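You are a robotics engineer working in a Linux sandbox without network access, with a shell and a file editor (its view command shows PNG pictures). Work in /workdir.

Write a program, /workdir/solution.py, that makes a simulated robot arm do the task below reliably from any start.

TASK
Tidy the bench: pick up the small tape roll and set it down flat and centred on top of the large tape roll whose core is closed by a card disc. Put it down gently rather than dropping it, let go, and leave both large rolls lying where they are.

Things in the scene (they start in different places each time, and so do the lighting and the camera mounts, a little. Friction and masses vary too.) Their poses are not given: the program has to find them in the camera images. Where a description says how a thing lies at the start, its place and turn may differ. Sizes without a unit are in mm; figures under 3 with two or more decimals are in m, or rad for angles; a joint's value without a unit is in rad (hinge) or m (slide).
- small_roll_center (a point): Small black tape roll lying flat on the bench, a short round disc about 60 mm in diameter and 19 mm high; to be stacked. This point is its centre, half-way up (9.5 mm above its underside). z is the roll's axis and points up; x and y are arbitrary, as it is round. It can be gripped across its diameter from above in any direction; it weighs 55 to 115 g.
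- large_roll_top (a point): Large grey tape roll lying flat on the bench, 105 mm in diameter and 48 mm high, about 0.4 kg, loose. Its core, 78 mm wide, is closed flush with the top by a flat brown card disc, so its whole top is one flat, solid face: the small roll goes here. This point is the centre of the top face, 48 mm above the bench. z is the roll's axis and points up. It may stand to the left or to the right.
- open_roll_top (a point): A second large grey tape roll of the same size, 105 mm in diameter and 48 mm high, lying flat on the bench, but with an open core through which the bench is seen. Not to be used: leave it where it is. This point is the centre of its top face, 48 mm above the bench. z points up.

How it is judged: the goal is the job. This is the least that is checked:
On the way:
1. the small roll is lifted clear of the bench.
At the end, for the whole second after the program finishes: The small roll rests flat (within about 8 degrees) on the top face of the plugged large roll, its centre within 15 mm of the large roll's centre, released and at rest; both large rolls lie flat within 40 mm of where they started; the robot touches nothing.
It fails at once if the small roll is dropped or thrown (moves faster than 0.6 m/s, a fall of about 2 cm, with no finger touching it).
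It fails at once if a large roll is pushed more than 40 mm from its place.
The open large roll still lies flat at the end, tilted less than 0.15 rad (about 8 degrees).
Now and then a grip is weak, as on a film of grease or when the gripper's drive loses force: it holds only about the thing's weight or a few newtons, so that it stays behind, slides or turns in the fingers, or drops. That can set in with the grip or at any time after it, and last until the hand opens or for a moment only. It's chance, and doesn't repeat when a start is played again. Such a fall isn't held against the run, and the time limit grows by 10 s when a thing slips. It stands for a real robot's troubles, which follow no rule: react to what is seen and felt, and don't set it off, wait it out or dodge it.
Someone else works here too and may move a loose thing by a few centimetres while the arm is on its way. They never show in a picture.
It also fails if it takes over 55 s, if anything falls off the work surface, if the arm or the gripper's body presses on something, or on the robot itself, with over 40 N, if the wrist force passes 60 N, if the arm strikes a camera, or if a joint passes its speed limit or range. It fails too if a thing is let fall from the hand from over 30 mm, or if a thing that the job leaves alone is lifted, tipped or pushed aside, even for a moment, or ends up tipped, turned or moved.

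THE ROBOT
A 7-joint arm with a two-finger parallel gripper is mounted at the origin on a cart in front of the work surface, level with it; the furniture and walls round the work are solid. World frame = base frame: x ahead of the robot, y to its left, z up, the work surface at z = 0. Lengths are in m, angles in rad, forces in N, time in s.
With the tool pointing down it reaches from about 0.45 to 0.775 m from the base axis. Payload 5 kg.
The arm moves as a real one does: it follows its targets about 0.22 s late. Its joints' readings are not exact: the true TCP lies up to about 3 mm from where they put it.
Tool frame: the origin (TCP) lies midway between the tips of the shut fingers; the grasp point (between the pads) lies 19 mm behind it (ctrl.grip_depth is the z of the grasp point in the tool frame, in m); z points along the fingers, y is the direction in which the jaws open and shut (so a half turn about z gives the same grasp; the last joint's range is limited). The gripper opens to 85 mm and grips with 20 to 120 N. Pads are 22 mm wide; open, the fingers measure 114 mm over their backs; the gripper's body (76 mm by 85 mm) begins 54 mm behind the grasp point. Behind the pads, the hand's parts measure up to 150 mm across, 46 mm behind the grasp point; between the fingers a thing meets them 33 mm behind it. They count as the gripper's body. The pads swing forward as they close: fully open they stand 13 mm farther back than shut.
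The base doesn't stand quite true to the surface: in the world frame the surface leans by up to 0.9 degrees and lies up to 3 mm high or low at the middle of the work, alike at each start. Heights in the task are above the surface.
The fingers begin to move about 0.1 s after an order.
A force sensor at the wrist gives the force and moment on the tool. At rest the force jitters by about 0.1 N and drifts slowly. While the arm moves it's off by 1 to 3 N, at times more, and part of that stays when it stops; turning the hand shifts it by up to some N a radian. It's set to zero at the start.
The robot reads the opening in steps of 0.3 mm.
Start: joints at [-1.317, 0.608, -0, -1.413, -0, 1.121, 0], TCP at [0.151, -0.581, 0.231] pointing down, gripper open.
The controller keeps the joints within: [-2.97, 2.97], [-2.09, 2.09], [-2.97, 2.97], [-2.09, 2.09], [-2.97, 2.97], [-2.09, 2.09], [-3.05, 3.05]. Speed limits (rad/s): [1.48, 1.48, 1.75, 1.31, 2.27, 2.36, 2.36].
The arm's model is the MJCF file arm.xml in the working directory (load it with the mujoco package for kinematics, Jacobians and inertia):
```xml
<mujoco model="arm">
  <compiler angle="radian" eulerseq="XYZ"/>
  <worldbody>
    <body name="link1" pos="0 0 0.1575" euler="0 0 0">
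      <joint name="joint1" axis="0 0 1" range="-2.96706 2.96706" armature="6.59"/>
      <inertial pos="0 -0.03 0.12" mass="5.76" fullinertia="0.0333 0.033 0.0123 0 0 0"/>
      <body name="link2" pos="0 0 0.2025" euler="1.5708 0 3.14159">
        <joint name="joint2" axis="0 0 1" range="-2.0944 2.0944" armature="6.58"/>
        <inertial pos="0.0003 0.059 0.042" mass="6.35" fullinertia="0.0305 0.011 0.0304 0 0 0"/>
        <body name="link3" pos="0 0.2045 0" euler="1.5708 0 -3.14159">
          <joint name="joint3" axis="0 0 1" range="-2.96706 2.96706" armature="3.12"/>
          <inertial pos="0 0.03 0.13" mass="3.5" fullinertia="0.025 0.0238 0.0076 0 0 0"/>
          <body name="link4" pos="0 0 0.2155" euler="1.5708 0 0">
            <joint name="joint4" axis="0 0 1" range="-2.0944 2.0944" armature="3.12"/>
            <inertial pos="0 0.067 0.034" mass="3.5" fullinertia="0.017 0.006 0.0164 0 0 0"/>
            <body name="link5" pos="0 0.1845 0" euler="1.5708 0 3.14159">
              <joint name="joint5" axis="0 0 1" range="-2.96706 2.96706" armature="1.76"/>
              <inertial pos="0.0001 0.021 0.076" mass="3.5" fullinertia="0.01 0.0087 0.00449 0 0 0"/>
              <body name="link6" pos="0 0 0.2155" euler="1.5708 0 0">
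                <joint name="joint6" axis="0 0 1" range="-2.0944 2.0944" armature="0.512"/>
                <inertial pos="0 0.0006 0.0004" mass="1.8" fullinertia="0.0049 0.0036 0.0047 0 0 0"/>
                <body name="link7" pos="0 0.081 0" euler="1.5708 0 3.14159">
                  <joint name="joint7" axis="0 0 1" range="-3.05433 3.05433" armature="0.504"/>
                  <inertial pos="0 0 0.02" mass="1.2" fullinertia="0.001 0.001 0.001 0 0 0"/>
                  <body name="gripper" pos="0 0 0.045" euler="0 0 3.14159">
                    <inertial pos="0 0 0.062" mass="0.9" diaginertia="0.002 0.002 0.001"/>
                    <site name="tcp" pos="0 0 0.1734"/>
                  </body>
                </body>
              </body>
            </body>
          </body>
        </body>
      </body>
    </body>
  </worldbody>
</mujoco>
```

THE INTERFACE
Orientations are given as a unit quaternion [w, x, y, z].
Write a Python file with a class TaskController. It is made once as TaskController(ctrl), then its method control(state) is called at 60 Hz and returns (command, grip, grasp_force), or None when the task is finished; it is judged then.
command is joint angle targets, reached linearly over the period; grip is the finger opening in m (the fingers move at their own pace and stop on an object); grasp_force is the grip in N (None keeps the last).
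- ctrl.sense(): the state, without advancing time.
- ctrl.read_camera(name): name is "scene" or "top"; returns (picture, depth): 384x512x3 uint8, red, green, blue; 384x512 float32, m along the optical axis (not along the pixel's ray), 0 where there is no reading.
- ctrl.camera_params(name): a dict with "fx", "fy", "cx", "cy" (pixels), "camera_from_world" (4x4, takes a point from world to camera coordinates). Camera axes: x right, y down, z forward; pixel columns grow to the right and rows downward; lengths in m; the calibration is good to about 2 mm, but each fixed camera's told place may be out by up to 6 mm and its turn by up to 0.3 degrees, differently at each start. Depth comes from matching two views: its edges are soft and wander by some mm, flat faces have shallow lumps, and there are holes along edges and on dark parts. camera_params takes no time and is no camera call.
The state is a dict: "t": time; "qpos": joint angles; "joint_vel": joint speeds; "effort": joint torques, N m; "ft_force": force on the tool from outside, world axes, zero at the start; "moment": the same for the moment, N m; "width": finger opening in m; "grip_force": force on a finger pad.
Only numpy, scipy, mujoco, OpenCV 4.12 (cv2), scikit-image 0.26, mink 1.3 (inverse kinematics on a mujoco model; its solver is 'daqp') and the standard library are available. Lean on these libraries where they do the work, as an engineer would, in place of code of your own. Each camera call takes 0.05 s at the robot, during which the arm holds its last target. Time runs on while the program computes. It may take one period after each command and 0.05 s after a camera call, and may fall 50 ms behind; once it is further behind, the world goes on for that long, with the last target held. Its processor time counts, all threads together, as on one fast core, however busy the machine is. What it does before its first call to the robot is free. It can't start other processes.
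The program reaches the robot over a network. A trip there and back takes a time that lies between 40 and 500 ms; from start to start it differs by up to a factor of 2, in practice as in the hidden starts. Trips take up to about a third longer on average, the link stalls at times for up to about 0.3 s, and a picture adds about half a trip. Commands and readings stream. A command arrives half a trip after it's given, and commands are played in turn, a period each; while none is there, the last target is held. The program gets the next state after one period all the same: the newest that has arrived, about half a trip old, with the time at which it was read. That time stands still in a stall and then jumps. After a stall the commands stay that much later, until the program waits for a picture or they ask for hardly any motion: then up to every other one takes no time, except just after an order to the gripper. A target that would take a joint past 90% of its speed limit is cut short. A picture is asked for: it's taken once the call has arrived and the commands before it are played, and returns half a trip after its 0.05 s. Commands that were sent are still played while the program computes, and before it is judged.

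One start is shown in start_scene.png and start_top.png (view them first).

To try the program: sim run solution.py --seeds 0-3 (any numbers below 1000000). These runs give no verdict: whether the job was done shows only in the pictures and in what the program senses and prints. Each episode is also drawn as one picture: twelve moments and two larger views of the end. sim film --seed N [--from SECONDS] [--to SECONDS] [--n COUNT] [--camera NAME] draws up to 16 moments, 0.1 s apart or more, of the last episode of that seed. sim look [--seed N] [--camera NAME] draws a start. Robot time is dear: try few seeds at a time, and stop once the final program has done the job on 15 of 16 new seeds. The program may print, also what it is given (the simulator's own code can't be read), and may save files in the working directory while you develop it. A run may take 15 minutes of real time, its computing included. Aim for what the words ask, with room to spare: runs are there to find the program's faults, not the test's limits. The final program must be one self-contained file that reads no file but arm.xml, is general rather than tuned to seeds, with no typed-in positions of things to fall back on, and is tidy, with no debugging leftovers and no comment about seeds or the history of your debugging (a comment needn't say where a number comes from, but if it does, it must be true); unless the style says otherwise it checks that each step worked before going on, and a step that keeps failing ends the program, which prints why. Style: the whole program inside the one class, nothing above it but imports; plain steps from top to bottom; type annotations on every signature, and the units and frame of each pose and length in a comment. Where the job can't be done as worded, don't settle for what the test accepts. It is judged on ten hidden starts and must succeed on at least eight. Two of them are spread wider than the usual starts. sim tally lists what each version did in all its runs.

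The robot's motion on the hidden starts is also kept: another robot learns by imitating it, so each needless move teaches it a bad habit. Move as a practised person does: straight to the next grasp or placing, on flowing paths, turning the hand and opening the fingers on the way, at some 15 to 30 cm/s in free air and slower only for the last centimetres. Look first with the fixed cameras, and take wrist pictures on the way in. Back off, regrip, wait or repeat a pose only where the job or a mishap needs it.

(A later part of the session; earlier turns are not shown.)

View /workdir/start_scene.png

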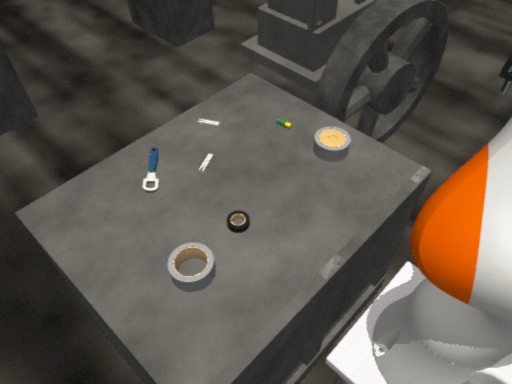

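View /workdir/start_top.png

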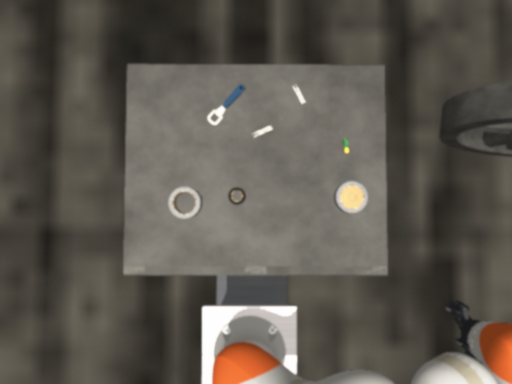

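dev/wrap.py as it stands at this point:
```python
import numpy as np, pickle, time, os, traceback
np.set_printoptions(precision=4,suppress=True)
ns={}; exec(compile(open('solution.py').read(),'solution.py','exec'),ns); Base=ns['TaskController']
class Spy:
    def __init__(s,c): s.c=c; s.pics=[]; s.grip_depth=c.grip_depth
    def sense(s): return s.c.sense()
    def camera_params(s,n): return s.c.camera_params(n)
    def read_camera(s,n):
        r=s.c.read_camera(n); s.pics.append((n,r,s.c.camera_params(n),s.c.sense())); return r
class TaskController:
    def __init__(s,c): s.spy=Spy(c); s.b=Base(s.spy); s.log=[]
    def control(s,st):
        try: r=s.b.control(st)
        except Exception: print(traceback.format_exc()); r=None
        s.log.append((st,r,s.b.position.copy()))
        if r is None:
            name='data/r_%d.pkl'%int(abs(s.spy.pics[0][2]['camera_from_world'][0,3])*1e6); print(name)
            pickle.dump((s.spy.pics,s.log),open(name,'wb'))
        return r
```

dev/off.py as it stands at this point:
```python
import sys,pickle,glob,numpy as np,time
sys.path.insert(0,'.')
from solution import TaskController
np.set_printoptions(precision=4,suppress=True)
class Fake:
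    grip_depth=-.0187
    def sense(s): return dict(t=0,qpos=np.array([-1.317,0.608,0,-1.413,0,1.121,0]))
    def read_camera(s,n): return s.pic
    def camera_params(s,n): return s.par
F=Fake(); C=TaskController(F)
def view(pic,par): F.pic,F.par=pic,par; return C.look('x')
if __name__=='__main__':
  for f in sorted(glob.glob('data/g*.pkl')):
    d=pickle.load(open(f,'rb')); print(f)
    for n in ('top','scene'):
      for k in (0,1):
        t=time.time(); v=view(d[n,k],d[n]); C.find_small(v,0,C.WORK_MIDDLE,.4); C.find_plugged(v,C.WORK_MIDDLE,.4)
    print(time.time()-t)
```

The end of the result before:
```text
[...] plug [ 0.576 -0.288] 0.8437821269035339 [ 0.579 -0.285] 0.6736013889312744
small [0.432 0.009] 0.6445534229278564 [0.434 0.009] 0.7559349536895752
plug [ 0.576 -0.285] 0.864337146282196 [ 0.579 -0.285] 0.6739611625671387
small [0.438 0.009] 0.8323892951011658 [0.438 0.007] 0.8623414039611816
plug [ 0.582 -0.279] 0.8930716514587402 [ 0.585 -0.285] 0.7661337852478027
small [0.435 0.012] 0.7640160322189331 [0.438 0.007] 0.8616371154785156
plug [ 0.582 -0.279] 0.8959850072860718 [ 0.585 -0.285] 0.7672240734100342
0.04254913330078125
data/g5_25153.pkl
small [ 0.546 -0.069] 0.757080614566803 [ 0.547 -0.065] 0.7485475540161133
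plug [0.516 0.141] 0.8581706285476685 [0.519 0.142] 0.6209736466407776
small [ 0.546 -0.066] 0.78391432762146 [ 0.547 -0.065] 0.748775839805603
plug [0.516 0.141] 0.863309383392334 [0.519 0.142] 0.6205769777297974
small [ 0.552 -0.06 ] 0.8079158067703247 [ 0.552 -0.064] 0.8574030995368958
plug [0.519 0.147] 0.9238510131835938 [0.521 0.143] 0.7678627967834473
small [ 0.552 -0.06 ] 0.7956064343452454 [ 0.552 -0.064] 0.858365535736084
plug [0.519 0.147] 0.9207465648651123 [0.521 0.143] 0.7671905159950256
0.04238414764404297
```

```bash
cd /workdir; sim run dev/wrap.py --seeds 0-1; ls pics data
```

```text
seed 0: ran (11.38 s, 0.09 s of it while the program computed)
  peaks (forces smoothed over 0.04 s; joint_speed as a share of its limit): {'wrist_N': 42.91, 'joint_speed': 0.51}
  printed:
    small [ 0.462 -0.132] 0.6860929727554321 [ 0.464 -0.128] 0.7449523210525513
    small [ 0.453 -0.126] 0.7907407879829407 [ 0.454 -0.129] 0.8555946350097656
    plug [ 0.576 -0.24 ] 0.8602261543273926 [ 0.578 -0.239] 0.657268762588501
    plug [ 0.564 -0.234] 0.8743173480033875 [ 0.567 -0.24 ] 0.7659120559692383
    [array([ 0.464, -0.128]), array([ 0.454, -0.129])] [array([ 0.578, -0.239]), array([ 0.567, -0.24 ])]
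    small [ 0.4502 -0.1255] 0.8253812789916992 [ 0.4532 -0.1285] 0.863996148109436
    moved [-0.0008  0.0005]
    plug [ 0.5632 -0.2305] 0.5888366103172302 [ 0.5662 -0.2385] 0.5544431209564209
    small [ 0.5542 -0.2305] 0.6353304386138916 [ 0.5602 -0.2365] 0.8623044490814209
    moved [-0.0008  0.0015] held [-0.0068  0.0035]
    small [ 0.5655 -0.235 ] 0.8348584175109863 [ 0.5655 -0.239 ] 0.8510453701019287
    plug [ 0.5625 -0.232 ] 0.5276579260826111 [ 0.5675 -0.24  ] 0.5592077970504761
    end [ 0.5655 -0.239 ] [ 0.5675 -0.24  ]
    data/r_21363.pkl
seed 1: ran (12.75 s, 0.08 s of it while the program computed)
  peaks (forces smoothed over 0.04 s; joint_speed as a share of its limit): {'wrist_N': 37.18, 'joint_speed': 0.42}
  printed:
    small [0.588 0.09 ] 0.7470951676368713 [0.589 0.093] 0.7694439888000488
    small [0.594 0.087] 0.8226216435432434 [0.596 0.087] 0.8676782846450806
    plug [ 0.591 -0.174] 0.8139774203300476 [ 0.595 -0.175] 0.678741455078125
    plug [ 0.6   -0.174] 0.9289048314094543 [ 0.603 -0.18 ] 0.7706935405731201
    [array([0.589, 0.093]), array([0.596, 0.087])] [array([ 0.595, -0.175]), array([ 0.603, -0.18 ])]
    small [0.5952 0.0867] 0.7787218689918518 [0.5962 0.0867] 0.8733949661254883
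    moved [ 0.0002 -0.0003]
    plug [ 0.5962 -0.1743] 0.5734310150146484 [ 0.6012 -0.1783] 0.5484188795089722
    small [ 0.6022 -0.1563] 0.5865287184715271 [ 0.6112 -0.1673] 0.8729742765426636
    moved [-0.0018  0.0018] held [0.0082 0.0127]
    small [ 0.6005 -0.1725] 0.7612200975418091 [ 0.6035 -0.1755] 0.8725239634513855
    plug [ 0.6005 -0.1755] 0.5660350322723389 [ 0.6025 -0.1805] 0.618490993976593
    end [ 0.6035 -0.1755] [ 0.6025 -0.1805]
    data/r_27391.pkl
seed 0 drawn, picture: /workdir/pics/film_8_0.png
seed 1 drawn, picture: /workdir/pics/film_8_1.png
2 run
data:
g0_27391.pkl
g1_21363.pkl
g2_27105.pkl
g3_16403.pkl
g4_24123.pkl
g5_25153.pkl
r_21363.pkl
r_27391.pkl

pics:
film_8_0.png
film_8_1.png
v2.png
v_scene.png
v_top.png
```

```bash
cd /workdir; cat > dev/tr.py <<'E'
import sys; sys.path.insert(0,'dev')
from off import *
import cv2
def fk(q): C.probe.update(np.array(q)); return C.probe.get_transform_frame_to_world('tcp','site').translation()
pics,log=pickle.load(open(sys.argv[1],'rb'))
t0=float(sys.argv[2]); t1=float(sys.argv[3]); step=int(sys.argv[4])
for i,(s,r,p) in enumerate(log):
    if t0<=s['t']<=t1 and i%step==0: print('%.2f'%s['t'],np.round(p*1e3,1),np.round(fk(s['qpos'])*1e3,1),np.round(s['ft_force'],1),np.round(s['moment'],2),'%.1f %.1f'%(s['width']*1e3,s['grip_force']),r and r[1])
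ims=[cv2.resize(p[1][0][20:330,90:420,::-1],None,fx=2,fy=2) for p in pics[2:]]
while len(ims)%3: ims.append(ims[0]*0)
cv2.imwrite('pics/looks.png',np.vstack([np.hstack(ims[i:i+3]) for i in range(0,len(ims),3)]))
E
python3 dev/tr.py data/r_21363.pkl 3 13 4;python3 dev/tr.py data/r_27391.pkl 4 13 5
```

View /workdir/pics/film_8_1.png

View /workdir/pics/looks.png

```text
3.06 [ 459.2 -128.5   53.5] [ 453.4 -139.    93.7] [0.9 1.4 0.6] [ 0.08 -0.03 -0.01] 85.0 0.0 0.085
3.36 [ 459.1 -128.4   51.2] [ 458.8 -129.3   59.7] [-0.6 -0.3 -1. ] [0.   0.02 0.01] 85.0 0.0 0.085
3.42 [ 458.9 -128.3   46.2] [ 459.  -129.    57.2] [-0.7  0.1 -0.4] [0.01 0.01 0.01] 85.0 0.0 0.085
3.48 [ 458.6 -128.1   38.7] [ 459.1 -128.8   55.8] [-0.7  0.5 -0.1] [0.03 0.04 0.  ] 85.0 0.0 0.085
3.56 [ 458.5 -128.    30.7] [ 459.2 -128.6   54.2] [-0.5 -0.   0.3] [0.01 0.03 0.  ] 85.0 0.0 0.085
3.62 [ 458.5 -128.    22.7] [ 459.2 -128.5   52. ] [-0.6 -0.2 -0.1] [-0.    0.02  0.01] 85.0 0.0 0.085
3.67 [ 458.5 -128.    14.7] [ 459.1 -128.4   49.4] [-0.8  0.   0.6] [0.01 0.04 0.01] 85.0 0.0 0.085
3.75 [ 458.5 -128.     7.1] [ 459.  -128.3   44. ] [-0.5  0.3  0.1] [0.02 0.03 0.01] 85.0 0.0 0.085
3.82 [ 458.5 -128.     1.9] [ 458.9 -128.2   38. ] [ 0.3 -0.   0.4] [0.01 0.   0.  ] 85.0 0.0 0.085
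3.89 [ 458.5 -128.    -0.3] [ 458.8 -128.1   30.3] [-0.2  0.1 -0.2] [-0.01  0.    0.  ] 85.0 0.0 0.085
3.96 [ 458.5 -128.    -0.3] [ 458.8 -128.1   23. ] [-0.7  0.5 -0.2] [-0.    0.02  0.  ] 85.0 0.0 0.085
4.02 [ 458.5 -128.    -0.3] [ 458.7 -128.1   16.8] [-0.7  0.8 -0.3] [0.01 0.02 0.01] 85.0 0.0 0.085
4.09 [ 458.5 -128.    -0.3] [ 458.6 -128.    10.1] [-0.3  0.  -0.8] [0.02 0.01 0.01] 85.0 0.0 0.04
4.16 [ 458.5 -128.    -0.3] [ 458.5 -128.     6. ] [-0.3 -0.5 -1. ] [0.01 0.01 0.01] 85.0 0.0 0.04
4.22 [ 458.5 -128.    -0.3] [ 458.5 -128.     3.4] [-0.1 -0.1 -0.4] [ 0.02 -0.   -0.  ] 85.0 0.0 0.04
4.28 [ 458.5 -128.    -0.3] [ 458.5 -128.     2. ] [-0.2  0.1 -0.5] [ 0.01 -0.01 -0.01] 80.6 0.0 0.04
4.36 [ 458.5 -128.    -0.3] [ 458.5 -128.     0.9] [-0.4  0.1 -0.7] [0.   0.03 0.01] 70.4 0.0 0.04
4.42 [ 458.5 -128.    -0.3] [ 458.5 -128.     0.5] [-0.6  0.2 -0.5] [-0.    0.03  0.  ] 62.1 0.0 0.04
4.47 [ 458.5 -128.    -0.1] [ 458.5 -128.     0.3] [-4.8  1.5 24.3] [ 0.16  0.92 -0.04] 58.0 21.7 0.04
4.55 [ 458.5 -128.     2.2] [ 458.5 -128.     0.3] [-6.1  2.  28. ] [ 0.29  1.25 -0.02] 58.0 22.1 0.04
4.62 [ 458.5 -128.     7.2] [ 458.5 -128.     0.3] [-7.   2.  31.1] [ 0.31  1.41 -0.05] 58.0 22.4 0.04
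4.68 [ 458.5 -128.    14.9] [ 458.6 -128.     0.3] [-7.   1.9 30. ] [ 0.32  1.4  -0.04] 58.0 22.3 0.04
4.76 [ 458.5 -128.    25.2] [ 458.5 -128.     0.7] [-0.1 -0.2 -1.8] [-0.   -0.    0.01] 57.7 27.1 0.04
4.82 [ 458.5 -128.    38.2] [ 458.5 -128.     1.9] [-0.4 -0.  -2.1] [ 0.02  0.03 -0.  ] 57.7 26.9 0.04
4.89 [ 458.5 -128.    52.9] [ 458.4 -128.     5.7] [-0.4  0.1 -1.8] [-0.    0.01  0.01] 57.7 26.9 0.04
4.96 [ 459.1 -128.6   67.5] [ 458.4 -128.    11.4] [-0.5  0.1 -2. ] [0.01 0.03 0.  ] 57.7 26.9 0.04
5.03 [ 462.9 -132.3   80.9] [ 458.5 -128.    19.4] [-0.2 -0.  -2.3] [ 0.01  0.01 -0.01] 57.7 26.9 0.04
5.09 [ 472.6 -141.8   85.8] [ 458.7 -128.1   29.8] [-0.9  0.2 -2.6] [0.01 0.03 0.  ] 57.7 26.9 0.04
5.16 [ 483.  -152.1   86.4] [ 459.  -128.3   41.7] [-1.8 -0.2 -2.5] [0.03 0.05 0.02] 57.7 26.9 0.04
5.21 [ 493.5 -162.3   86.4] [ 459.7 -128.9   51.3] [-1.3  0.3 -0.9] [ 0.07  0.06 -0.01] 57.7 26.9 0.04
5.28 [ 504.  -172.6   86.3] [ 463.1 -132.    64.3] [-1.2  0.9  0.3] [ 0.08  0.08 -0.01] 57.7 26.9 0.04
5.36 [ 514.5 -182.9   86.2] [ 469.5 -138.1   73.5] [-1.4  1.1  0.9] [0.06 0.08 0.  ] 57.7 26.9 0.04
5.41 [ 524.9 -193.1   86.1] [ 475.1 -143.5   77.6] [-1.5  1.3 -0.5] [ 0.05  0.07 -0.  ] 57.7 26.9 0.04
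5.49 [ 535.4 -203.4   86. ] [ 485.9 -154.    81.8] [-1.1  0.   0.1] [0.03 0.07 0.01] 57.7 26.9 0.04
5.56 [ 545.9 -213.7   85.8] [ 495.4 -163.2   83.6] [-0.6  0.5  0.3] [ 0.02  0.04 -0.  ] 57.7 26.9 0.04
5.62 [ 555.8 -223.4   85.3] [ 505.3 -172.9   84.7] [-0.9  0.5 -0.7] [0.02 0.03 0.01] 57.7 26.9 0.04
5.69 [ 563.7 -231.2   83.3] [ 515.5 -182.9   85.3] [-0.3  0.2  0.1] [-0.02  0.03  0.01] 57.7 26.9 0.04
5.75 [ 568.8 -236.2   78.8] [ 524.6 -191.7   85.5] [-0.3 -0.2 -0.3] [ 0.02  0.01 -0.  ] 57.7 26.9 0.04
5.82 [ 571.2 -238.5   74.2] [ 534.8 -201.8   85.6] [-0.2 -0.5 -0.4] [0.01 0.01 0.01] 57.7 26.9 0.04
5.89 [ 572.2 -239.5   71.7] [ 545.8 -212.6   85.1] [ 0.3 -1.4  0.3] [-0.02 -0.03  0.01] 57.7 26.9 0.04
6.17 [ 572.2 -239.4   70.6] [ 568.5 -235.7   75. ] [-0.1 -0.4 -0.7] [-0.02 -0.01  0.01] 57.7 26.9 0.04
6.22 [ 572.1 -239.2   67. ] [ 569.6 -236.8   74. ] [ 0.  -0.9 -1. ] [-0.02 -0.01 -0.01] 57.7 26.9 0.04
6.30 [ 571.9 -238.8   61.6] [ 570.9 -238.1   72.8] [-0.4 -0.2 -0.9] [-0.02  0.01  0.01] 57.7 26.9 0.04
6.38 [ 571.7 -238.4   56.3] [ 571.6 -238.8   71.8] [-0.   0.1 -0.7] [0.   0.01 0.  ] 57.7 26.9 0.04
6.43 [ 571.5 -238.1   52.4] [ 571.8 -238.9   70.4] [-0.5  0.  -0.5] [-0.    0.01 -0.  ] 57.7 26.9 0.04
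6.49 [ 571.5 -238.    51.6] [ 571.9 -239.    68.4] [-0.7  0.1 -0.5] [-0.    0.01  0.  ] 57.7 26.9 0.04
6.58 [ 571.5 -238.    51.6] [ 571.9 -238.8   64.3] [-0.8 -0.1 -0.5] [0.02 0.01 0.  ] 57.7 26.9 0.04
6.62 [ 571.5 -238.    51.6] [ 571.8 -238.7   61.4] [-0.7  0.1 -0.9] [-0.02  0.02 -0.  ] 57.7 26.9 0.04
6.70 [ 571.5 -238.    51.6] [ 571.7 -238.4   57.5] [ 0.2  0.3 -1.2] [0.03 0.01 0.01] 57.7 26.9 0.04
6.78 [ 571.5 -238.    51.6] [ 571.5 -238.2   54.9] [-0.7  0.1 -1.3] [ 0.02  0.03 -0.01] 57.7 26.9 0.04
6.83 [ 571.5 -238.    51.6] [ 571.5 -238.1   53.8] [-0.4  0.2 -1.2] [0.02 0.03 0.01] 57.7 26.9 0.04
6.91 [ 571.5 -238.    51.4] [ 571.5 -238.1   52.7] [-0.7  0.4 -0.8] [0.02 0.02 0.02] 57.7 26.9 0.04
6.96 [ 571.5 -238.    51.1] [ 571.5 -238.    52.3] [-0.7  0.2 -0.8] [0.   0.02 0.01] 57.7 26.9 0.04
7.04 [ 571.5 -238.    50.8] [ 571.5 -238.    51.9] [-0.6  0.2 -0.8] [0.   0.01 0.01] 57.7 26.9 0.04
7.10 [ 571.5 -238.    50.4] [ 571.5 -238.    51.8] [-0.6  0.3 -0.7] [0.02 0.02 0.01] 57.7 26.9 0.04
7.17 [ 571.5 -238.    50.1] [ 571.5 -238.    51.6] [-0.7  0.4 -0.7] [0.   0.02 0.01] 57.7 26.9 0.04
7.24 [ 571.5 -238.    49.8] [ 571.5 -238.    51.3] [-0.4  0.4 -0.9] [0.01 0.01 0.03] 57.7 26.9 0.04
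7.31 [ 571.5 -238.    49.4] [ 571.5 -238.    51. ] [-0.4  0.2 -0.9] [ 0.01  0.02 -0.  ] 57.7 26.9 0.04
7.36 [ 571.5 -238.    49.1] [ 571.5 -238.    50.8] [-0.4  0.1 -0.9] [0.02 0.02 0.  ] 57.7 26.9 0.04
7.44 [ 571.5 -238.    48.8] [ 571.5 -238.    50.4] [-0.5  0.2 -1. ] [0.   0.02 0.02] 57.7 26.9 0.04
7.51 [ 571.5 -238.    48.4] [ 571.5 -238.    50.1] [-0.4  0.2 -1. ] [ 0.02  0.01 -0.  ] 57.7 26.9 0.04
7.57 [ 571.5 -238.    48.1] [ 571.5 -238.    49.8] [-0.2  0.2 -0.9] [0.02 0.02 0.  ] 57.7 26.9 0.04
7.64 [ 571.5 -238.    47.8] [ 571.5 -238.    49.5] [-0.2  0.2 -1. ] [ 0.01 -0.01 -0.  ] 57.7 26.9 0.04
7.71 [ 571.5 -238.    47.4] [ 571.5 -238.    49.1] [-0.2  0.4 -1. ] [0.01 0.02 0.01] 57.7 26.9 0.04
7.78 [ 571.5 -238.    47.1] [ 571.5 -238.    48.8] [-0.2  0.4 -0.9] [0.02 0.02 0.  ] 57.7 26.9 0.04
7.84 [ 571.5 -238.    46.8] [ 571.5 -238.    48.5] [-0.1  0.3 -0.8] [0.01 0.01 0.01] 57.7 26.9 0.04
7.91 [ 571.5 -238.    46.4] [ 571.5 -238.    48.1] [-0.1  0.4 -0.8] [ 0.    0.02 -0.01] 57.7 26.9 0.04
7.97 [ 571.5 -238.    46.1] [ 571.5 -238.    47.8] [-0.3 -0.1  1.2] [-0.05 -0.04 -0.02] 57.7 27.2 0.04
8.04 [ 571.5 -238.    46.1] [ 571.6 -238.    47.7] [-2.9  1.2 11.7] [0.29 0.42 0.02] 57.7 28.1 0.04
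8.08 [ 571.5 -238.    46.1] [ 571.6 -238.    47.6] [-4.   1.7 16.7] [0.38 0.62 0.03] 57.7 28.5 0.04
8.18 [ 571.5 -238.    46.1] [ 571.7 -238.1   47.5] [-6.6  2.8 27.5] [0.6  1.16 0.03] 57.7 29.5 0.04
8.24 [ 571.5 -238.    46.1] [ 571.8 -238.1   47.4] [-7.9  3.3 32.9] [0.68 1.42 0.03] 57.7 29.9 0.04
8.31 [ 571.5 -238.    46.1] [ 571.8 -238.2   47.4] [-9.1  3.7 36.4] [0.76 1.65 0.02] 57.7 30.3 0.04
8.37 [ 571.5 -238.    46.1] [ 571.8 -238.2   47.4] [-9.7  3.9 38.3] [0.84 1.79 0.01] 57.7 30.4 0.04
8.44 [ 571.5 -238.    46.1] [ 571.9 -238.1   47.3] [-10.3   4.3  39.9] [0.88 1.9  0.  ] 57.7 30.6 0.04
8.50 [ 571.5 -238.    46.1] [ 571.9 -238.2   47.3] [-10.3   4.4  40.5] [0.88 1.94 0.01] 57.7 30.6 0.04
8.56 [ 571.5 -238.    46.1] [ 571.9 -238.2   47.3] [-10.5   4.4  41. ] [0.91 1.97 0.03] 57.7 30.7 0.04
8.63 [ 571.5 -238.    46.1] [ 571.9 -238.1   47.3] [-10.6   4.4  41.1] [0.9  2.   0.01] 57.7 30.7 0.085
8.70 [ 571.5 -238.    46.1] [ 571.9 -238.2   47.3] [-10.7   4.5  41.3] [0.9  2.01 0.02] 57.7 30.7 0.085
8.78 [ 571.5 -238.    46.1] [ 571.9 -238.1   47.3] [-10.6   4.4  41.4] [0.9  2.02 0.01] 57.7 30.7 0.085
8.83 [ 571.5 -238.    46.1] [ 571.8 -238.1   46.7] [-0.6  0.4 -0.5] [0.03 0.02 0.01] 63.8 0.0 0.085
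8.91 [ 571.5 -238.    46.1] [ 571.5 -238.    46.2] [-0.4  0.2 -0.1] [0.01 0.02 0.  ] 74.0 0.0 0.085
8.96 [ 571.5 -238.    46.1] [ 571.5 -238.    46.1] [-0.3  0.2 -0. ] [-0.01  0.02  0.01] 80.6 0.0 0.085
9.03 [ 571.5 -238.    46.1] [ 571.5 -238.    46.1] [-0.4  0.2  0.1] [ 0.02  0.02 -0.01] 85.0 0.0 0.085
9.11 [ 571.5 -238.    46.6] [ 571.5 -238.    46.1] [-0.5  0.1  0. ] [0.01 0.02 0.  ] 85.0 0.0 0.085
9.17 [ 571.5 -238.    49.6] [ 571.5 -238.    46.1] [-0.4  0.2  0.1] [0.01 0.01 0.  ] 85.0 0.0 0.085
9.23 [ 571.5 -238.    55.3] [ 571.5 -238.    46.1] [-0.4  0.2  0. ] [ 0.02  0.01 -0.  ] 85.0 0.0 0.085
9.31 [ 571.5 -238.    63.6] [ 571.5 -238.    46.2] [-0.4  0.1 -0.3] [0.01 0.01 0.01] 85.0 0.0 0.085
9.37 [ 571.5 -238.    74.6] [ 571.4 -238.    46.7] [-0.2  0.2 -0.7] [0.03 0.01 0.01] 85.0 0.0 0.085
9.44 [ 571.5 -238.    87.8] [ 571.4 -238.    48.8] [-0.7  0.3 -0.6] [0.02 0.02 0.02] 85.0 0.0 0.085
9.45 [ 571.5 -238.   100.9] [ 571.4 -238.    49.2] [-0.5  0.1 -0.8] [-0.01  0.02  0.01] 85.0 0.0 0.085
9.56 [ 571.5 -238.   111.8] [ 571.4 -238.    56.9] [-0.3 -0.  -1.4] [-0.01  0.02  0.  ] 85.0 0.0 0.085
9.64 [ 571.5 -238.   120. ] [ 571.6 -238.    66.1] [ 0.5 -0.8 -0.1] [-0.    0.   -0.01] 85.0 0.0 0.085
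9.71 [ 571.5 -238.   125.3] [ 571.6 -238.    74.4] [-0.7 -0.1 -1.4] [0.   0.02 0.  ] 85.0 0.0 0.085
9.78 [ 571.5 -238.   127.6] [ 571.6 -238.1   84.2] [-0.4  0.2 -0.5] [-0.02  0.02 -0.  ] 85.0 0.0 0.085
4.25 [592.3  89.7  48.6] [591.8  89.1  56.8] [ 0.3  0.2 -0.8] [ 0.01 -0.01 -0.  ] 85.0 0.0 0.085
4.33 [592.4  89.6  41.1] [592.   89.4  54.4] [ 0.1  0.6 -0. ] [-0.01  0.01  0.  ] 85.0 0.0 0.085
4.42 [592.5  89.5  31.1] [592.2  89.6  52.9] [0.2 0.4 0.3] [0.03 0.   0.01] 85.0 0.0 0.085
4.50 [592.5  89.5  21.1] [592.3  89.7  50.6] [0.3 0.5 0.7] [ 0.    0.01 -0.  ] 85.0 0.0 0.085
4.58 [592.5  89.5  11.1] [592.4  89.6  47.1] [0.8 0.5 1.2] [ 0.01 -0.01 -0.  ] 85.0 0.0 0.085
4.67 [592.5  89.5   2.4] [592.6  89.6  40.2] [0.6 0.2 0.2] [0.03 0.01 0.01] 85.0 0.0 0.085
4.76 [592.5  89.5  -1.8] [592.6  89.6  31.3] [0.5 0.1 0.6] [0.   0.   0.02] 85.0 0.0 0.085
4.83 [592.5  89.5  -1.9] [592.6  89.6  23.2] [0.4 0.6 0.3] [ 0.   -0.01  0.03] 85.0 0.0 0.085
4.91 [592.5  89.5  -1.9] [592.6  89.5  15.2] [ 0.1  0.3 -0.5] [ 0.01  0.01 -0.  ] 85.0 0.0 0.085
5.00 [592.5  89.5  -1.9] [592.5  89.5   7.2] [-0.1  0.1 -0.5] [ 0.02 -0.01  0.01] 85.0 0.0 0.04
5.08 [592.5  89.5  -1.9] [592.5  89.5   2.8] [-0.   0.8 -0.4] [0.02 0.01 0.02] 85.0 0.0 0.04
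5.17 [592.5  89.5  -1.9] [592.5  89.5   0.5] [ 0.4  0.6 -0. ] [ 0.   -0.03  0.01] 84.5 0.0 0.04
5.25 [592.5  89.5  -1.9] [592.5  89.5  -0.8] [ 0.3  0.9 -0.2] [0.   0.   0.01] 74.0 0.0 0.04
5.33 [592.5  89.5  -1.9] [592.5  89.5  -1.4] [0.8 0.5 0.1] [-0.02 -0.04  0.02] 62.1 0.0 0.04
5.42 [592.5  89.5  -0.3] [592.7  89.5  -1.3] [-2.8  0.2 14.7] [-0.08  0.57  0.02] 57.7 23.8 0.04
5.48 [592.5  89.5   5.6] [592.7  89.5  -1.4] [-3.9  0.1 17.9] [-0.13  0.79 -0.  ] 57.7 24.1 0.04
5.58 [592.5  89.5  15.6] [592.7  89.5  -1.4] [-3.3  0.1 16.8] [-0.12  0.67  0.01] 57.7 24.0 0.04
5.65 [592.5  89.5  29.7] [592.6  89.5  -1. ] [ 0.1  0.6 -1.7] [ 0.02  0.01 -0.01] 57.7 26.9 0.04
5.75 [592.5  89.5  47.6] [592.4  89.5   2. ] [ 0.3  1.1 -1.9] [0.01 0.   0.01] 57.7 26.9 0.04
5.83 [592.5  88.7  65.9] [592.4  89.5   8. ] [ 0.4  0.5 -2.2] [0.01 0.01 0.  ] 57.7 26.9 0.04
5.91 [592.7  80.4  81.4] [592.4  89.5  16.5] [-0.3  1.2 -2.5] [0.   0.02 0.  ] 57.7 26.9 0.04
6.00 [593.2  62.5  84.8] [592.6  89.5  30.9] [-0.5 -0.2 -1.4] [0.02 0.01 0.02] 57.7 26.9 0.04
6.08 [593.6  44.2  85. ] [592.8  88.9  46.4] [ 1.   1.1 -0.6] [0.08 0.02 0.01] 57.7 26.9 0.04
6.16 [594.1  25.9  85. ] [593.1  85.6  60.2] [0.7 2.8 0.1] [ 0.13  0.   -0.  ] 57.7 26.9 0.04
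6.24 [594.6   7.6  85. ] [593.5  76.6  71.5] [0.1 2.6 1.1] [ 0.1  -0.02 -0.01] 57.7 26.9 0.04
6.34 [595.  -10.8  85. ] [593.9  60.1  78.9] [-0.4  1.1 -0.7] [ 0.05  0.01 -0.01] 57.7 26.9 0.04
6.42 [595.5 -29.1  85. ] [594.2  45.7  81.8] [ 0.4  1.4 -0.1] [ 0.02  0.01 -0.  ] 57.7 26.9 0.04
6.50 [596.  -47.4  85. ] [594.7  28.5  83.4] [ 0.5  0.2 -1. ] [ 0.01  0.01 -0.01] 57.7 26.9 0.04
6.58 [596.4 -65.7  85. ] [595.2  10.8  84.2] [-0.2  0.7 -0.3] [ 0.01 -0.    0.01] 57.7 26.9 0.04
6.66 [596.9 -84.1  85. ] [595.6  -5.4  84.6] [-0.1  0.1 -1. ] [ 0.   -0.    0.01] 57.7 26.9 0.04
6.73 [ 597.4 -102.4   85. ] [596.  -21.7  84.8] [ 0.1 -0.5 -0.3] [0.   0.04 0.01] 57.7 26.9 0.04
6.83 [ 597.8 -120.7   85. ] [596.5 -41.8  84.9] [-0.1  0.8 -1.9] [ 0.01 -0.    0.02] 57.7 26.9 0.04
6.92 [ 598.3 -139.1   85. ] [597.  -61.9  85. ] [-0.6  1.  -1.3] [0.03 0.01 0.02] 57.7 26.9 0.04
7.01 [ 598.7 -156.3   84.4] [597.5 -82.   85. ] [-0.3  0.4 -1.2] [-0.    0.01  0.01] 57.7 26.9 0.04
7.09 [ 599.  -168.8   81.1] [ 598.  -100.3   85. ] [ 0.1  0.9 -0.9] [-0.    0.01  0.02] 57.7 26.9 0.04
7.15 [ 599.2 -175.    74.9] [ 598.3 -113.1   85. ] [ 0.1  1.8 -0.9] [ 0. -0. -0.] 57.7 26.9 0.04
7.24 [ 599.2 -177.1   71.2] [ 598.8 -132.8   84.7] [ 0.  -0.6 -1.2] [-0.02  0.02  0.01] 57.7 26.9 0.04
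7.57 [ 599.1 -177.1   69.4] [ 599.2 -172.4   74. ] [-0.  -0.3 -1.3] [-0.04 -0.02 -0.01] 57.7 26.9 0.04
7.65 [ 598.6 -176.6   63.7] [ 599.2 -174.8   72.5] [ 0.4 -0.2 -1.1] [-0.02  0.01 -0.  ] 57.7 26.9 0.04
7.73 [ 598.  -176.    57.1] [ 599.2 -176.    71.6] [ 0.4  0.2 -0.3] [-0.01 -0.01  0.01] 57.7 26.9 0.04
7.83 [ 597.6 -175.6   51.9] [ 599.1 -176.6   69.7] [0.2 0.7 0.3] [-0.01 -0.01  0.02] 57.7 26.9 0.04
7.91 [ 597.5 -175.5   51. ] [ 598.9 -176.6   66.2] [ 0.2  0.2 -0.2] [-0.01 -0.   -0.  ] 57.7 26.9 0.04
7.97 [ 597.5 -175.5   51. ] [ 598.6 -176.4   63. ] [ 0.9  0.4 -0.5] [-0.01  0.   -0.01] 57.7 26.9 0.04
8.06 [ 597.5 -175.5   51. ] [ 598.1 -176.    57.7] [-0.2  1.2 -1.3] [ 0.02  0.02 -0.01] 57.7 26.9 0.04
8.14 [ 597.5 -175.5   51. ] [ 597.7 -175.8   54.6] [ 0.4  0.7 -0.9] [0.01 0.01 0.01] 57.7 26.9 0.04
8.23 [ 597.5 -175.5   51. ] [ 597.6 -175.6   52.7] [ 0.3  0.8 -1.2] [0.01 0.01 0.01] 57.7 26.9 0.04
8.30 [ 597.5 -175.5   50.7] [ 597.5 -175.5   52. ] [ 0.1  0.6 -0.7] [ 0.01  0.01 -0.  ] 57.7 26.9 0.04
8.40 [ 597.5 -175.5   50.3] [ 597.5 -175.5   51.4] [ 0.3  0.4 -0.7] [ 0.01 -0.    0.  ] 57.7 26.9 0.04
8.48 [ 597.5 -175.5   49.9] [ 597.5 -175.5   51.2] [ 0.3  0.5 -0.9] [-0.    0.02  0.01] 57.7 26.9 0.04
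8.57 [ 597.5 -175.5   49.5] [ 597.5 -175.5   50.9] [ 0.1  0.4 -0.8] [ 0.02  0.01 -0.  ] 57.7 26.9 0.04
8.65 [ 597.5 -175.5   49. ] [ 597.5 -175.5   50.6] [ 0.1  0.5 -0.9] [-0.02  0.02  0.01] 57.7 26.9 0.04
8.72 [ 597.5 -175.5   48.6] [ 597.5 -175.5   50.3] [ 0.2  0.5 -0.8] [0.01 0.02 0.01] 57.7 26.9 0.04
8.82 [ 597.5 -175.5   48.2] [ 597.5 -175.5   49.8] [ 0.1  0.4 -0.7] [ 0.   -0.01  0.01] 57.7 26.9 0.04
8.90 [ 597.5 -175.5   47.8] [ 597.5 -175.5   49.5] [ 0.   0.5 -0.6] [0.01 0.   0.  ] 57.7 26.9 0.04
8.98 [ 597.5 -175.5   47.4] [ 597.5 -175.5   49.1] [ 0.   0.6 -0.8] [0.01 0.01 0.02] 57.7 26.9 0.04
9.05 [ 597.5 -175.5   47. ] [ 597.5 -175.5   48.7] [ 0.3  0.5 -0.9] [-0.   -0.02  0.  ] 57.7 26.9 0.04
9.15 [ 597.5 -175.5   46.5] [ 597.5 -175.5   48.2] [ 0.3  0.4 -0.6] [-0.01 -0.01  0.02] 57.7 26.9 0.04
9.23 [ 597.5 -175.5   46.1] [ 597.5 -175.5   47.8] [ 0.3  0.5 -0.6] [0.02 0.01 0.01] 57.7 26.9 0.04
9.30 [ 597.5 -175.5   45.7] [ 597.5 -175.5   47.5] [ 0.3  0.6 -0.7] [-0.    0.    0.03] 57.7 26.9 0.04
9.40 [ 597.5 -175.5   45.5] [ 597.5 -175.5   47. ] [-0.9  1.2  4. ] [0.16 0.14 0.01] 57.7 27.4 0.04
9.46 [ 597.5 -175.5   45.5] [ 597.6 -175.5   46.9] [-2.2  1.2 10.8] [0.25 0.39 0.05] 57.7 28.0 0.04
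9.57 [ 597.5 -175.5   45.5] [ 597.8 -175.5   46.8] [-4.6  1.8 23.1] [0.41 0.8  0.03] 57.7 29.1 0.04
9.64 [ 597.5 -175.5   45.5] [ 597.9 -175.6   46.7] [-5.8  2.2 28.8] [0.48 1.02 0.04] 57.7 29.6 0.04
9.73 [ 597.5 -175.5   45.5] [ 598.  -175.6   46.6] [-6.6  2.5 32.8] [0.52 1.16 0.03] 57.7 29.9 0.04
9.81 [ 597.5 -175.5   45.5] [ 598.  -175.6   46.6] [-7.   2.5 34.4] [0.54 1.25 0.05] 57.7 30.1 0.04
9.90 [ 597.5 -175.5   45.5] [ 598.  -175.6   46.6] [-7.6  2.7 35.7] [0.56 1.35 0.07] 57.7 30.2 0.04
9.98 [ 597.5 -175.5   45.5] [ 598.  -175.6   46.6] [-7.8  2.9 36.1] [0.59 1.37 0.04] 57.7 30.2 0.085
10.07 [ 597.5 -175.5   45.5] [ 598.  -175.6   46.6] [-7.9  2.8 36.4] [0.6  1.4  0.03] 57.7 30.3 0.085
10.14 [ 597.5 -175.5   45.5] [ 598.  -175.6   46.6] [-7.9  2.7 36.5] [0.58 1.4  0.05] 57.7 30.3 0.085
10.23 [ 597.5 -175.5   45.5] [ 598.  -175.7   46.4] [-0.6  0.7 -0.2] [0.03 0.04 0.  ] 60.2 0.0 0.085
10.32 [ 597.5 -175.5   45.5] [ 597.6 -175.5   45.6] [0.2 0.4 0. ] [-0.01  0.01  0.02] 71.8 0.0 0.085
10.41 [ 597.5 -175.5   45.5] [ 597.5 -175.5   45.5] [0.2 0.5 0.4] [0.01 0.01 0.  ] 83.6 0.0 0.085
10.48 [ 597.5 -175.5   45.6] [ 597.5 -175.5   45.5] [0.2 0.5 0.3] [ 0.   -0.    0.02] 85.0 0.0 0.085
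10.57 [ 597.5 -175.5   49. ] [ 597.5 -175.5   45.5] [0.2 0.5 0.2] [0.01 0.   0.02] 85.0 0.0 0.085
10.65 [ 597.5 -175.5   56.5] [ 597.5 -175.5   45.5] [0.2 0.5 0.3] [-0.   -0.01  0.02] 85.0 0.0 0.085
10.73 [ 597.5 -175.5   68.1] [ 597.5 -175.5   45.7] [ 0.3  0.4 -0.2] [ 0.01 -0.   -0.  ] 85.0 0.0 0.085
10.82 [ 597.5 -175.5   83.8] [ 597.4 -175.5   47.3] [ 0.1  0.8 -0.7] [ 0. -0.  0.] 85.0 0.0 0.085
10.89 [ 597.5 -175.5  100.3] [ 597.4 -175.5   50.8] [ 0.4  0.7 -1.1] [ 0.01 -0.    0.01] 85.0 0.0 0.085
10.98 [ 597.5 -175.5  113.5] [ 597.4 -175.5   58.8] [ 0.4  0.3 -0.7] [ 0.02 -0.01 -0.01] 85.0 0.0 0.085
11.07 [ 597.5 -175.5  122.4] [ 597.5 -175.5   69.8] [-0.4  0.6 -0.4] [-0.01 -0.   -0.  ] 85.0 0.0 0.085
11.15 [ 597.5 -175.5  126.8] [ 597.7 -175.6   83.2] [ 0.7  0.3 -0.3] [ 0.01 -0.02  0.02] 85.0 0.0 0.085
```

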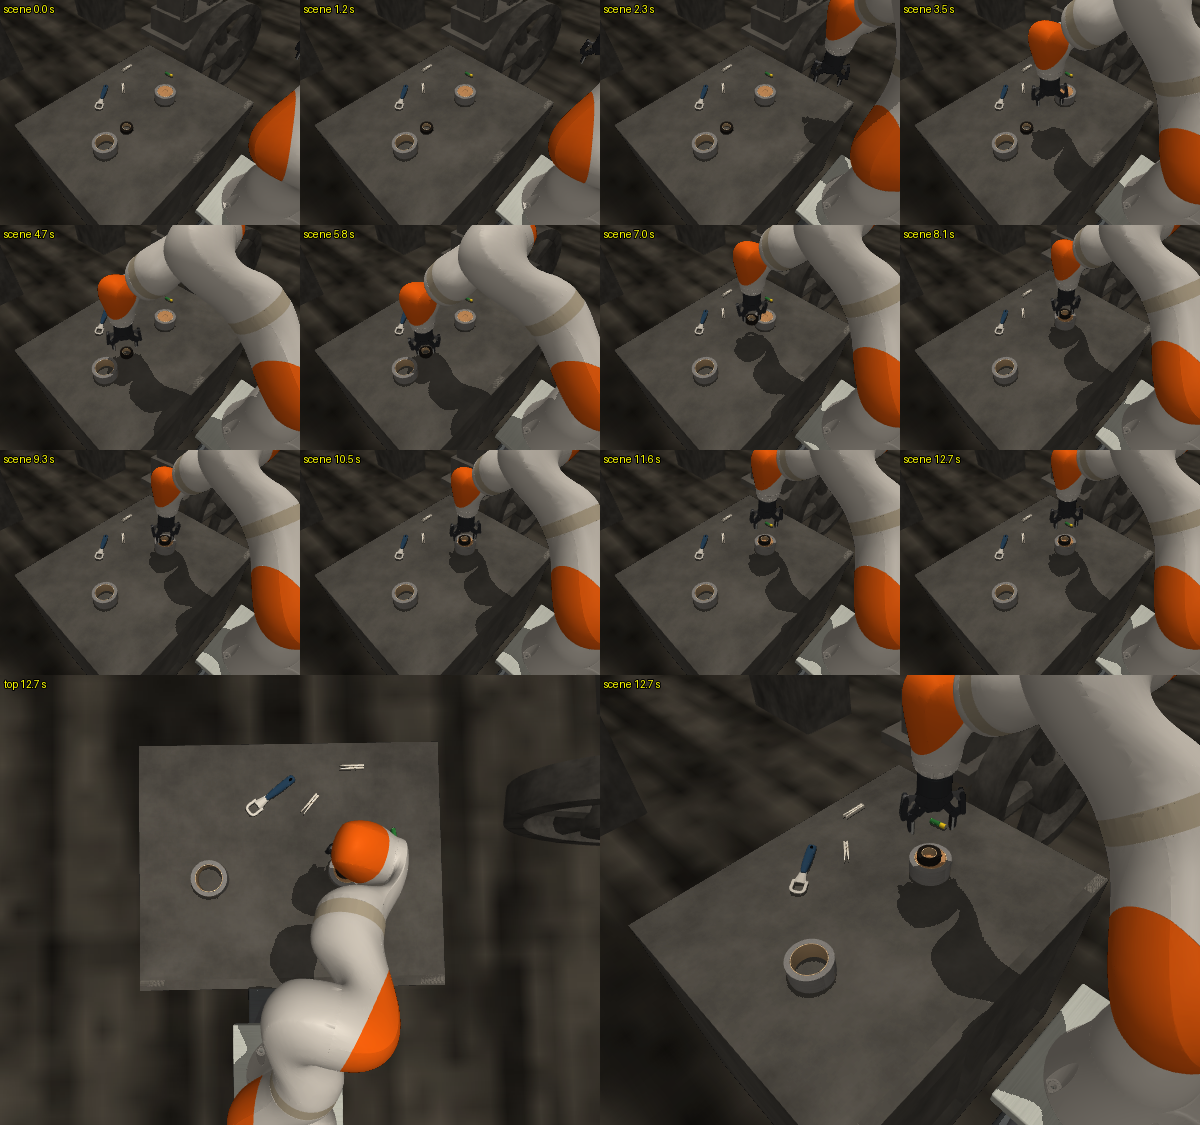

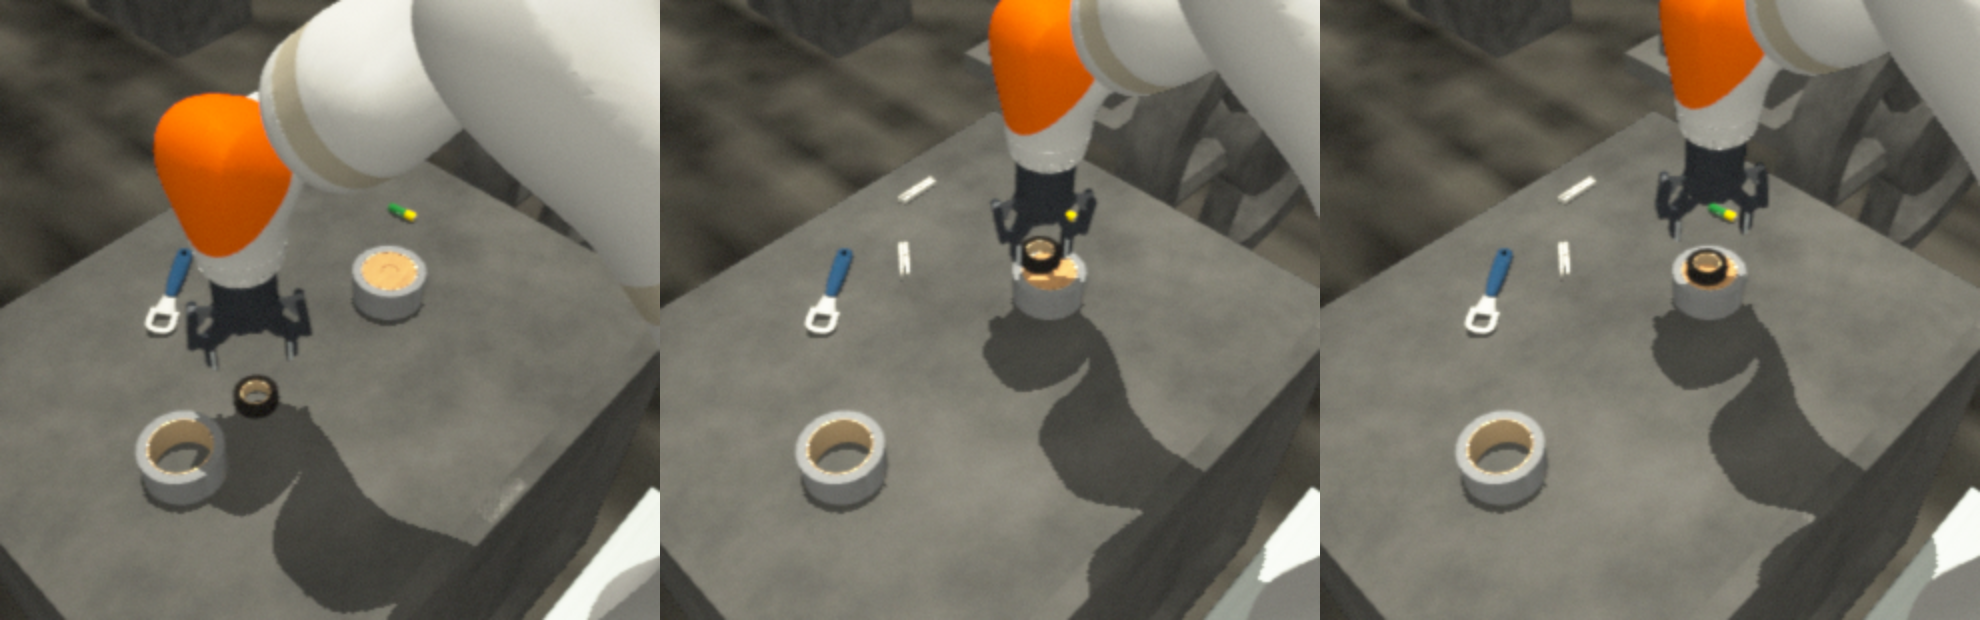

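```bash
cd /workdir; cat > dev/exp.py <<'E'
import numpy as np
np.set_printoptions(precision=2,suppress=True)
ns={}; exec(open('solution.py').read(),ns); Base=ns['TaskController']
class TaskController(Base):
    GRIP_FORCE=20.
    def tcp(s):
        s.probe.update(np.array(s.state['qpos'])); return s.probe.get_transform_frame_to_world('tcp','site').translation()
    def rep(s,tag): print(tag,'cmd %.2f z %.2f'%(s.position[2]*1e3,s.tcp()[2]*1e3),s.state['ft_force'],'w %.1f gf %.1f'%(s.state['width']*1e3,s.state['grip_force']))
    def job(self):
        views = [self.look("top"), self.look("scene")]
        self.plane = np.mean([v["plane"] for v in views], axis=0); print(self.plane*1e3)
        self.plane[2] = np.clip(self.plane[2], -0.003, 0.003)
        small = [self.find_small(v, 0.0, self.WORK_MIDDLE, 0.45) for v in views]
        roll=np.mean(small,0); yaw = self.facing_yaw(views[1], roll)
        yield from self.move([self.above(roll, 0.11), self.above(roll, 0.055)], yaw, 0.28)
        roll=roll+self.find_small(self.look('scene'),0,roll,.1)-small[1]
        yield from self.move([self.above(roll, 0.04),self.above(roll, -0.004)], yaw, 0.1)
        yield from self.hold(.7)
        for i in range(900):
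            self.position[2]=self.tcp()[2]-.0008; yield self.command()
            if self.state['ft_force'][2]>4: break
        self.rep('bench with open tips'); print('plane z',self.above(roll,0)*1e3)
        z=self.tcp()[2]
        yield from self.move([np.append(roll,z+.015)], yaw, 0.1); yield from self.hold(.7)
        self.grip=.04
        for i in range(16): yield from self.hold(.04); self.rep('close')
        z=self.position[2]
        yield from self.move([np.append(roll,z+.002)], yaw, 0.1); yield from self.hold(.7); self.rep('up')
        w=self.state['width']
        for d in (.008,.004,.002,.001,.0005):
            self.grip=w-d; yield from self.hold(.5); self.rep('soft %g'%d)
        self.grip=.04; yield from self.hold(.5)
        for i in range(16):
            self.position[2]-=.0003; yield from self.hold(.6); self.rep('press')
            if self.state['ft_force'][2]>46: break
E
sim run dev/exp.py --seeds 2-3
```

```text
seed 2: ran (23.02 s, 0.05 s of it while the program computed)
  peaks (forces smoothed over 0.04 s; joint_speed as a share of its limit): {'wrist_N': 53.51, 'joint_speed': 0.41}; upsets: ['small_roll was moved 19 mm at 3.2 s']
  printed:
    [-7.09  0.16 -7.45]
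    small [ 0.55 -0.  ] 0.7547930479049683 [0.55 0.  ] 0.7296885251998901
    small [0.55 0.01] 0.7413580417633057 [0.55 0.  ] 0.8741774559020996
    small [ 0.56 -0.  ] 0.7442629337310791 [ 0.56 -0.01] 0.8614282608032227
    bench with open tips cmd -14.69 z -13.92 [-1.14 -0.05  7.48] w 85.0 gf 3.7
    plane z [567.    -7.    -2.77]
    close cmd 1.08 z 0.97 [ 0.04 -0.03 -0.19] w 85.0 gf 0.0
    close cmd 1.08 z 1.00 [ 0.08 -0.1  -0.35] w 85.0 gf 0.0
    close cmd 1.08 z 1.02 [ 0.02 -0.1  -0.26] w 85.0 gf 0.0
    close cmd 1.08 z 1.03 [-0.01 -0.03 -0.15] w 85.0 gf 0.0
    close cmd 1.08 z 1.04 [-0.03 -0.07 -0.32] w 85.0 gf 0.0
    close cmd 1.08 z 1.06 [ 0.03 -0.06 -0.2 ] w 85.0 gf 0.0
    close cmd 1.08 z 1.05 [-0.   -0.05 -0.34] w 85.0 gf 0.0
    close cmd 1.08 z 1.07 [ 0.02 -0.06 -0.14] w 85.0 gf 0.0
    close cmd 1.08 z 1.07 [ 0.08 -0.03 -0.35] w 84.5 gf 0.0
    close cmd 1.08 z 1.08 [-0.01  0.09 -0.19] w 78.4 gf 0.0
    close cmd 1.08 z 1.08 [-0.04 -0.02 -0.25] w 74.0 gf 0.0
    close cmd 1.08 z 1.08 [-0.02 -0.01 -0.24] w 69.3 gf 0.0
    close cmd 1.08 z 1.07 [ 0.56 -0.53 -0.34] w 63.5 gf 0.0
    close cmd 1.08 z 1.08 [-1.08 -0.78  0.15] w 58.5 gf 0.4
    close cmd 1.08 z 1.08 [-2.37  0.4  19.49] w 57.7 gf 21.5
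    close cmd 1.08 z 1.23 [-1.79 -0.07  7.57] w 57.7 gf 19.8
    up cmd 3.08 z 3.00 [ 0.07 -0.26 -1.15] w 57.7 gf 21.7
    soft 0.008 cmd 3.08 z 3.05 [ 0.16 -0.21 -1.08] w 57.7 gf 21.7
    soft 0.004 cmd 3.08 z 3.04 [ 0.07 -0.18 -1.16] w 57.7 gf 21.7
    soft 0.002 cmd 3.08 z 3.05 [ 0.06 -0.26 -1.08] w 57.7 gf 21.7
    soft 0.001 cmd 3.08 z 3.04 [ 0.05 -0.28 -1.13] w 57.7 gf 21.7
    soft 0.0005 cmd 3.08 z 3.05 [ 0.15 -0.24 -1.18] w 57.7 gf 21.7
    press cmd 2.78 z 2.77 [ 0.1  -0.36 -1.28] w 57.7 gf 21.7
    press cmd 2.48 z 2.46 [ 0.14 -0.09 -1.08] w 57.7 gf 21.7
    press cmd 2.18 z 2.16 [ 0.07 -0.04 -0.98] w 57.7 gf 21.7
    press cmd 1.88 z 1.86 [ 0.2  -0.06 -0.97] w 57.7 gf 21.7
    press cmd 1.58 z 1.59 [ 0.13  0.07 -1.  ] w 57.7 gf 21.7
    press cmd 1.28 z 1.34 [-0.6  -0.03  2.42] w 57.7 gf 22.0
    press cmd 0.98 z 1.23 [-2.32  0.28 10.9 ] w 57.7 gf 22.8
    press cmd 0.68 z 1.13 [-4.12  0.45 19.61] w 57.7 gf 23.7
    press cmd 0.38 z 1.03 [-5.54  0.44 28.14] w 57.7 gf 24.5
    press cmd 0.08 z 0.95 [-7.38  0.58 36.77] w 57.7 gf 25.4
    press cmd -0.22 z 0.79 [-8.51  0.25 42.2 ] w 57.7 gf 26.1
    press cmd -0.52 z 0.69 [-11.31   0.41  51.97] w 57.7 gf 27.1
seed 3: ran (24.06 s, 0.06 s of it while the program computed)
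  peaks (forces smoothed over 0.04 s; joint_speed as a share of its limit): {'wrist_N': 51.31, 'joint_speed': 0.4}; upsets: ['small_roll was moved 25 mm at 2.3 s']
  printed:
    [-8.84 -6.66 -1.07]
    small [ 0.5  -0.08] 0.7349673509597778 [ 0.51 -0.08] 0.7552881240844727
    small [ 0.51 -0.07] 0.8079884052276611 [ 0.51 -0.08] 0.8666907548904419
    small [ 0.49 -0.05] 0.6879085302352905 [ 0.49 -0.05] 0.8773609399795532
    bench with open tips cmd -14.09 z -13.32 [-0.79  0.09  4.8 ] w 85.0 gf 2.5
    plane z [494.   -57.     0.24]
    close cmd 1.68 z 1.60 [-0.27 -0.18 -0.44] w 85.0 gf 0.0
    close cmd 1.68 z 1.62 [-0.31 -0.14 -0.49] w 85.0 gf 0.0
    close cmd 1.68 z 1.65 [-0.29 -0.15 -0.47] w 85.0 gf 0.0
    close cmd 1.68 z 1.65 [-0.38 -0.22 -0.54] w 85.0 gf 0.0
    close cmd 1.68 z 1.66 [-0.31 -0.2  -0.48] w 85.0 gf 0.0
    close cmd 1.68 z 1.67 [-0.3  -0.18 -0.4 ] w 85.0 gf 0.0
    close cmd 1.68 z 1.67 [-0.19 -0.19 -0.75] w 82.5 gf 0.0
    close cmd 1.68 z 1.67 [-0.32 -0.19 -0.58] w 80.6 gf 0.0
    close cmd 1.68 z 1.67 [-0.35 -0.1  -0.57] w 76.2 gf 0.0
    close cmd 1.68 z 1.68 [-0.23 -0.19 -0.63] w 69.3 gf 0.0
    close cmd 1.68 z 1.66 [-0.28 -0.24 -0.52] w 64.6 gf 0.0
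    close cmd 1.68 z 1.67 [-0.27 -0.28 -0.62] w 61.0 gf 0.0
    close cmd 1.68 z 1.68 [-0.23 -0.23 -0.47] w 59.9 gf 0.0
    close cmd 1.68 z 1.77 [-2.39 -0.01 13.34] w 58.0 gf 18.4
    close cmd 1.68 z 1.85 [-2.06  0.16  9.13] w 58.0 gf 19.3
    close cmd 1.68 z 1.84 [-2.13  0.05  9.16] w 58.0 gf 19.3
    up cmd 3.68 z 3.61 [-0.42 -0.15 -1.51] w 57.7 gf 21.6
    soft 0.008 cmd 3.68 z 3.66 [-0.32 -0.02 -1.59] w 57.7 gf 21.6
    soft 0.004 cmd 3.68 z 3.66 [-0.35  0.05 -1.53] w 57.7 gf 21.6
    soft 0.002 cmd 3.68 z 3.67 [-0.39  0.07 -1.53] w 57.7 gf 21.6
    soft 0.001 cmd 3.68 z 3.67 [-0.3  -0.1  -1.35] w 57.7 gf 21.6
    soft 0.0005 cmd 3.68 z 3.66 [-0.43  0.1  -1.44] w 57.7 gf 21.6
    press cmd 3.38 z 3.38 [-0.25 -0.01 -1.47] w 57.7 gf 21.6
    press cmd 3.08 z 3.08 [-0.16 -0.19 -1.34] w 57.7 gf 21.6
    press cmd 2.78 z 2.78 [-0.17 -0.17 -1.26] w 57.7 gf 21.6
    press cmd 2.48 z 2.47 [-0.15 -0.07 -1.19] w 57.7 gf 21.6
    press cmd 2.18 z 2.18 [-0.12 -0.02 -1.18] w 57.7 gf 21.6
    press cmd 1.88 z 1.95 [-1.04  0.06  3.85] w 57.7 gf 22.0
    press cmd 1.58 z 1.84 [-3.5   0.41 15.19] w 57.7 gf 22.9
    press cmd 1.28 z 1.70 [-6.1   0.71 26.71] w 57.7 gf 23.8
    press cmd 0.98 z 1.58 [-8.44  1.13 37.59] w 57.7 gf 24.7
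    press cmd 0.68 z 1.41 [-9.23  0.98 44.07] w 57.7 gf 25.3
    press cmd 0.38 z 1.17 [-8.95  0.24 45.94] w 57.7 gf 25.8
    press cmd 0.08 z 0.88 [-8.03 -0.39 45.47] w 57.7 gf 26.1
    press cmd -0.22 z 0.67 [-8.25 -0.59 49.97] w 57.7 gf 26.7
seed 2 drawn, picture: /workdir/pics/film_10_2.png
seed 3 drawn, picture: /workdir/pics/film_10_3.png
2 run
```

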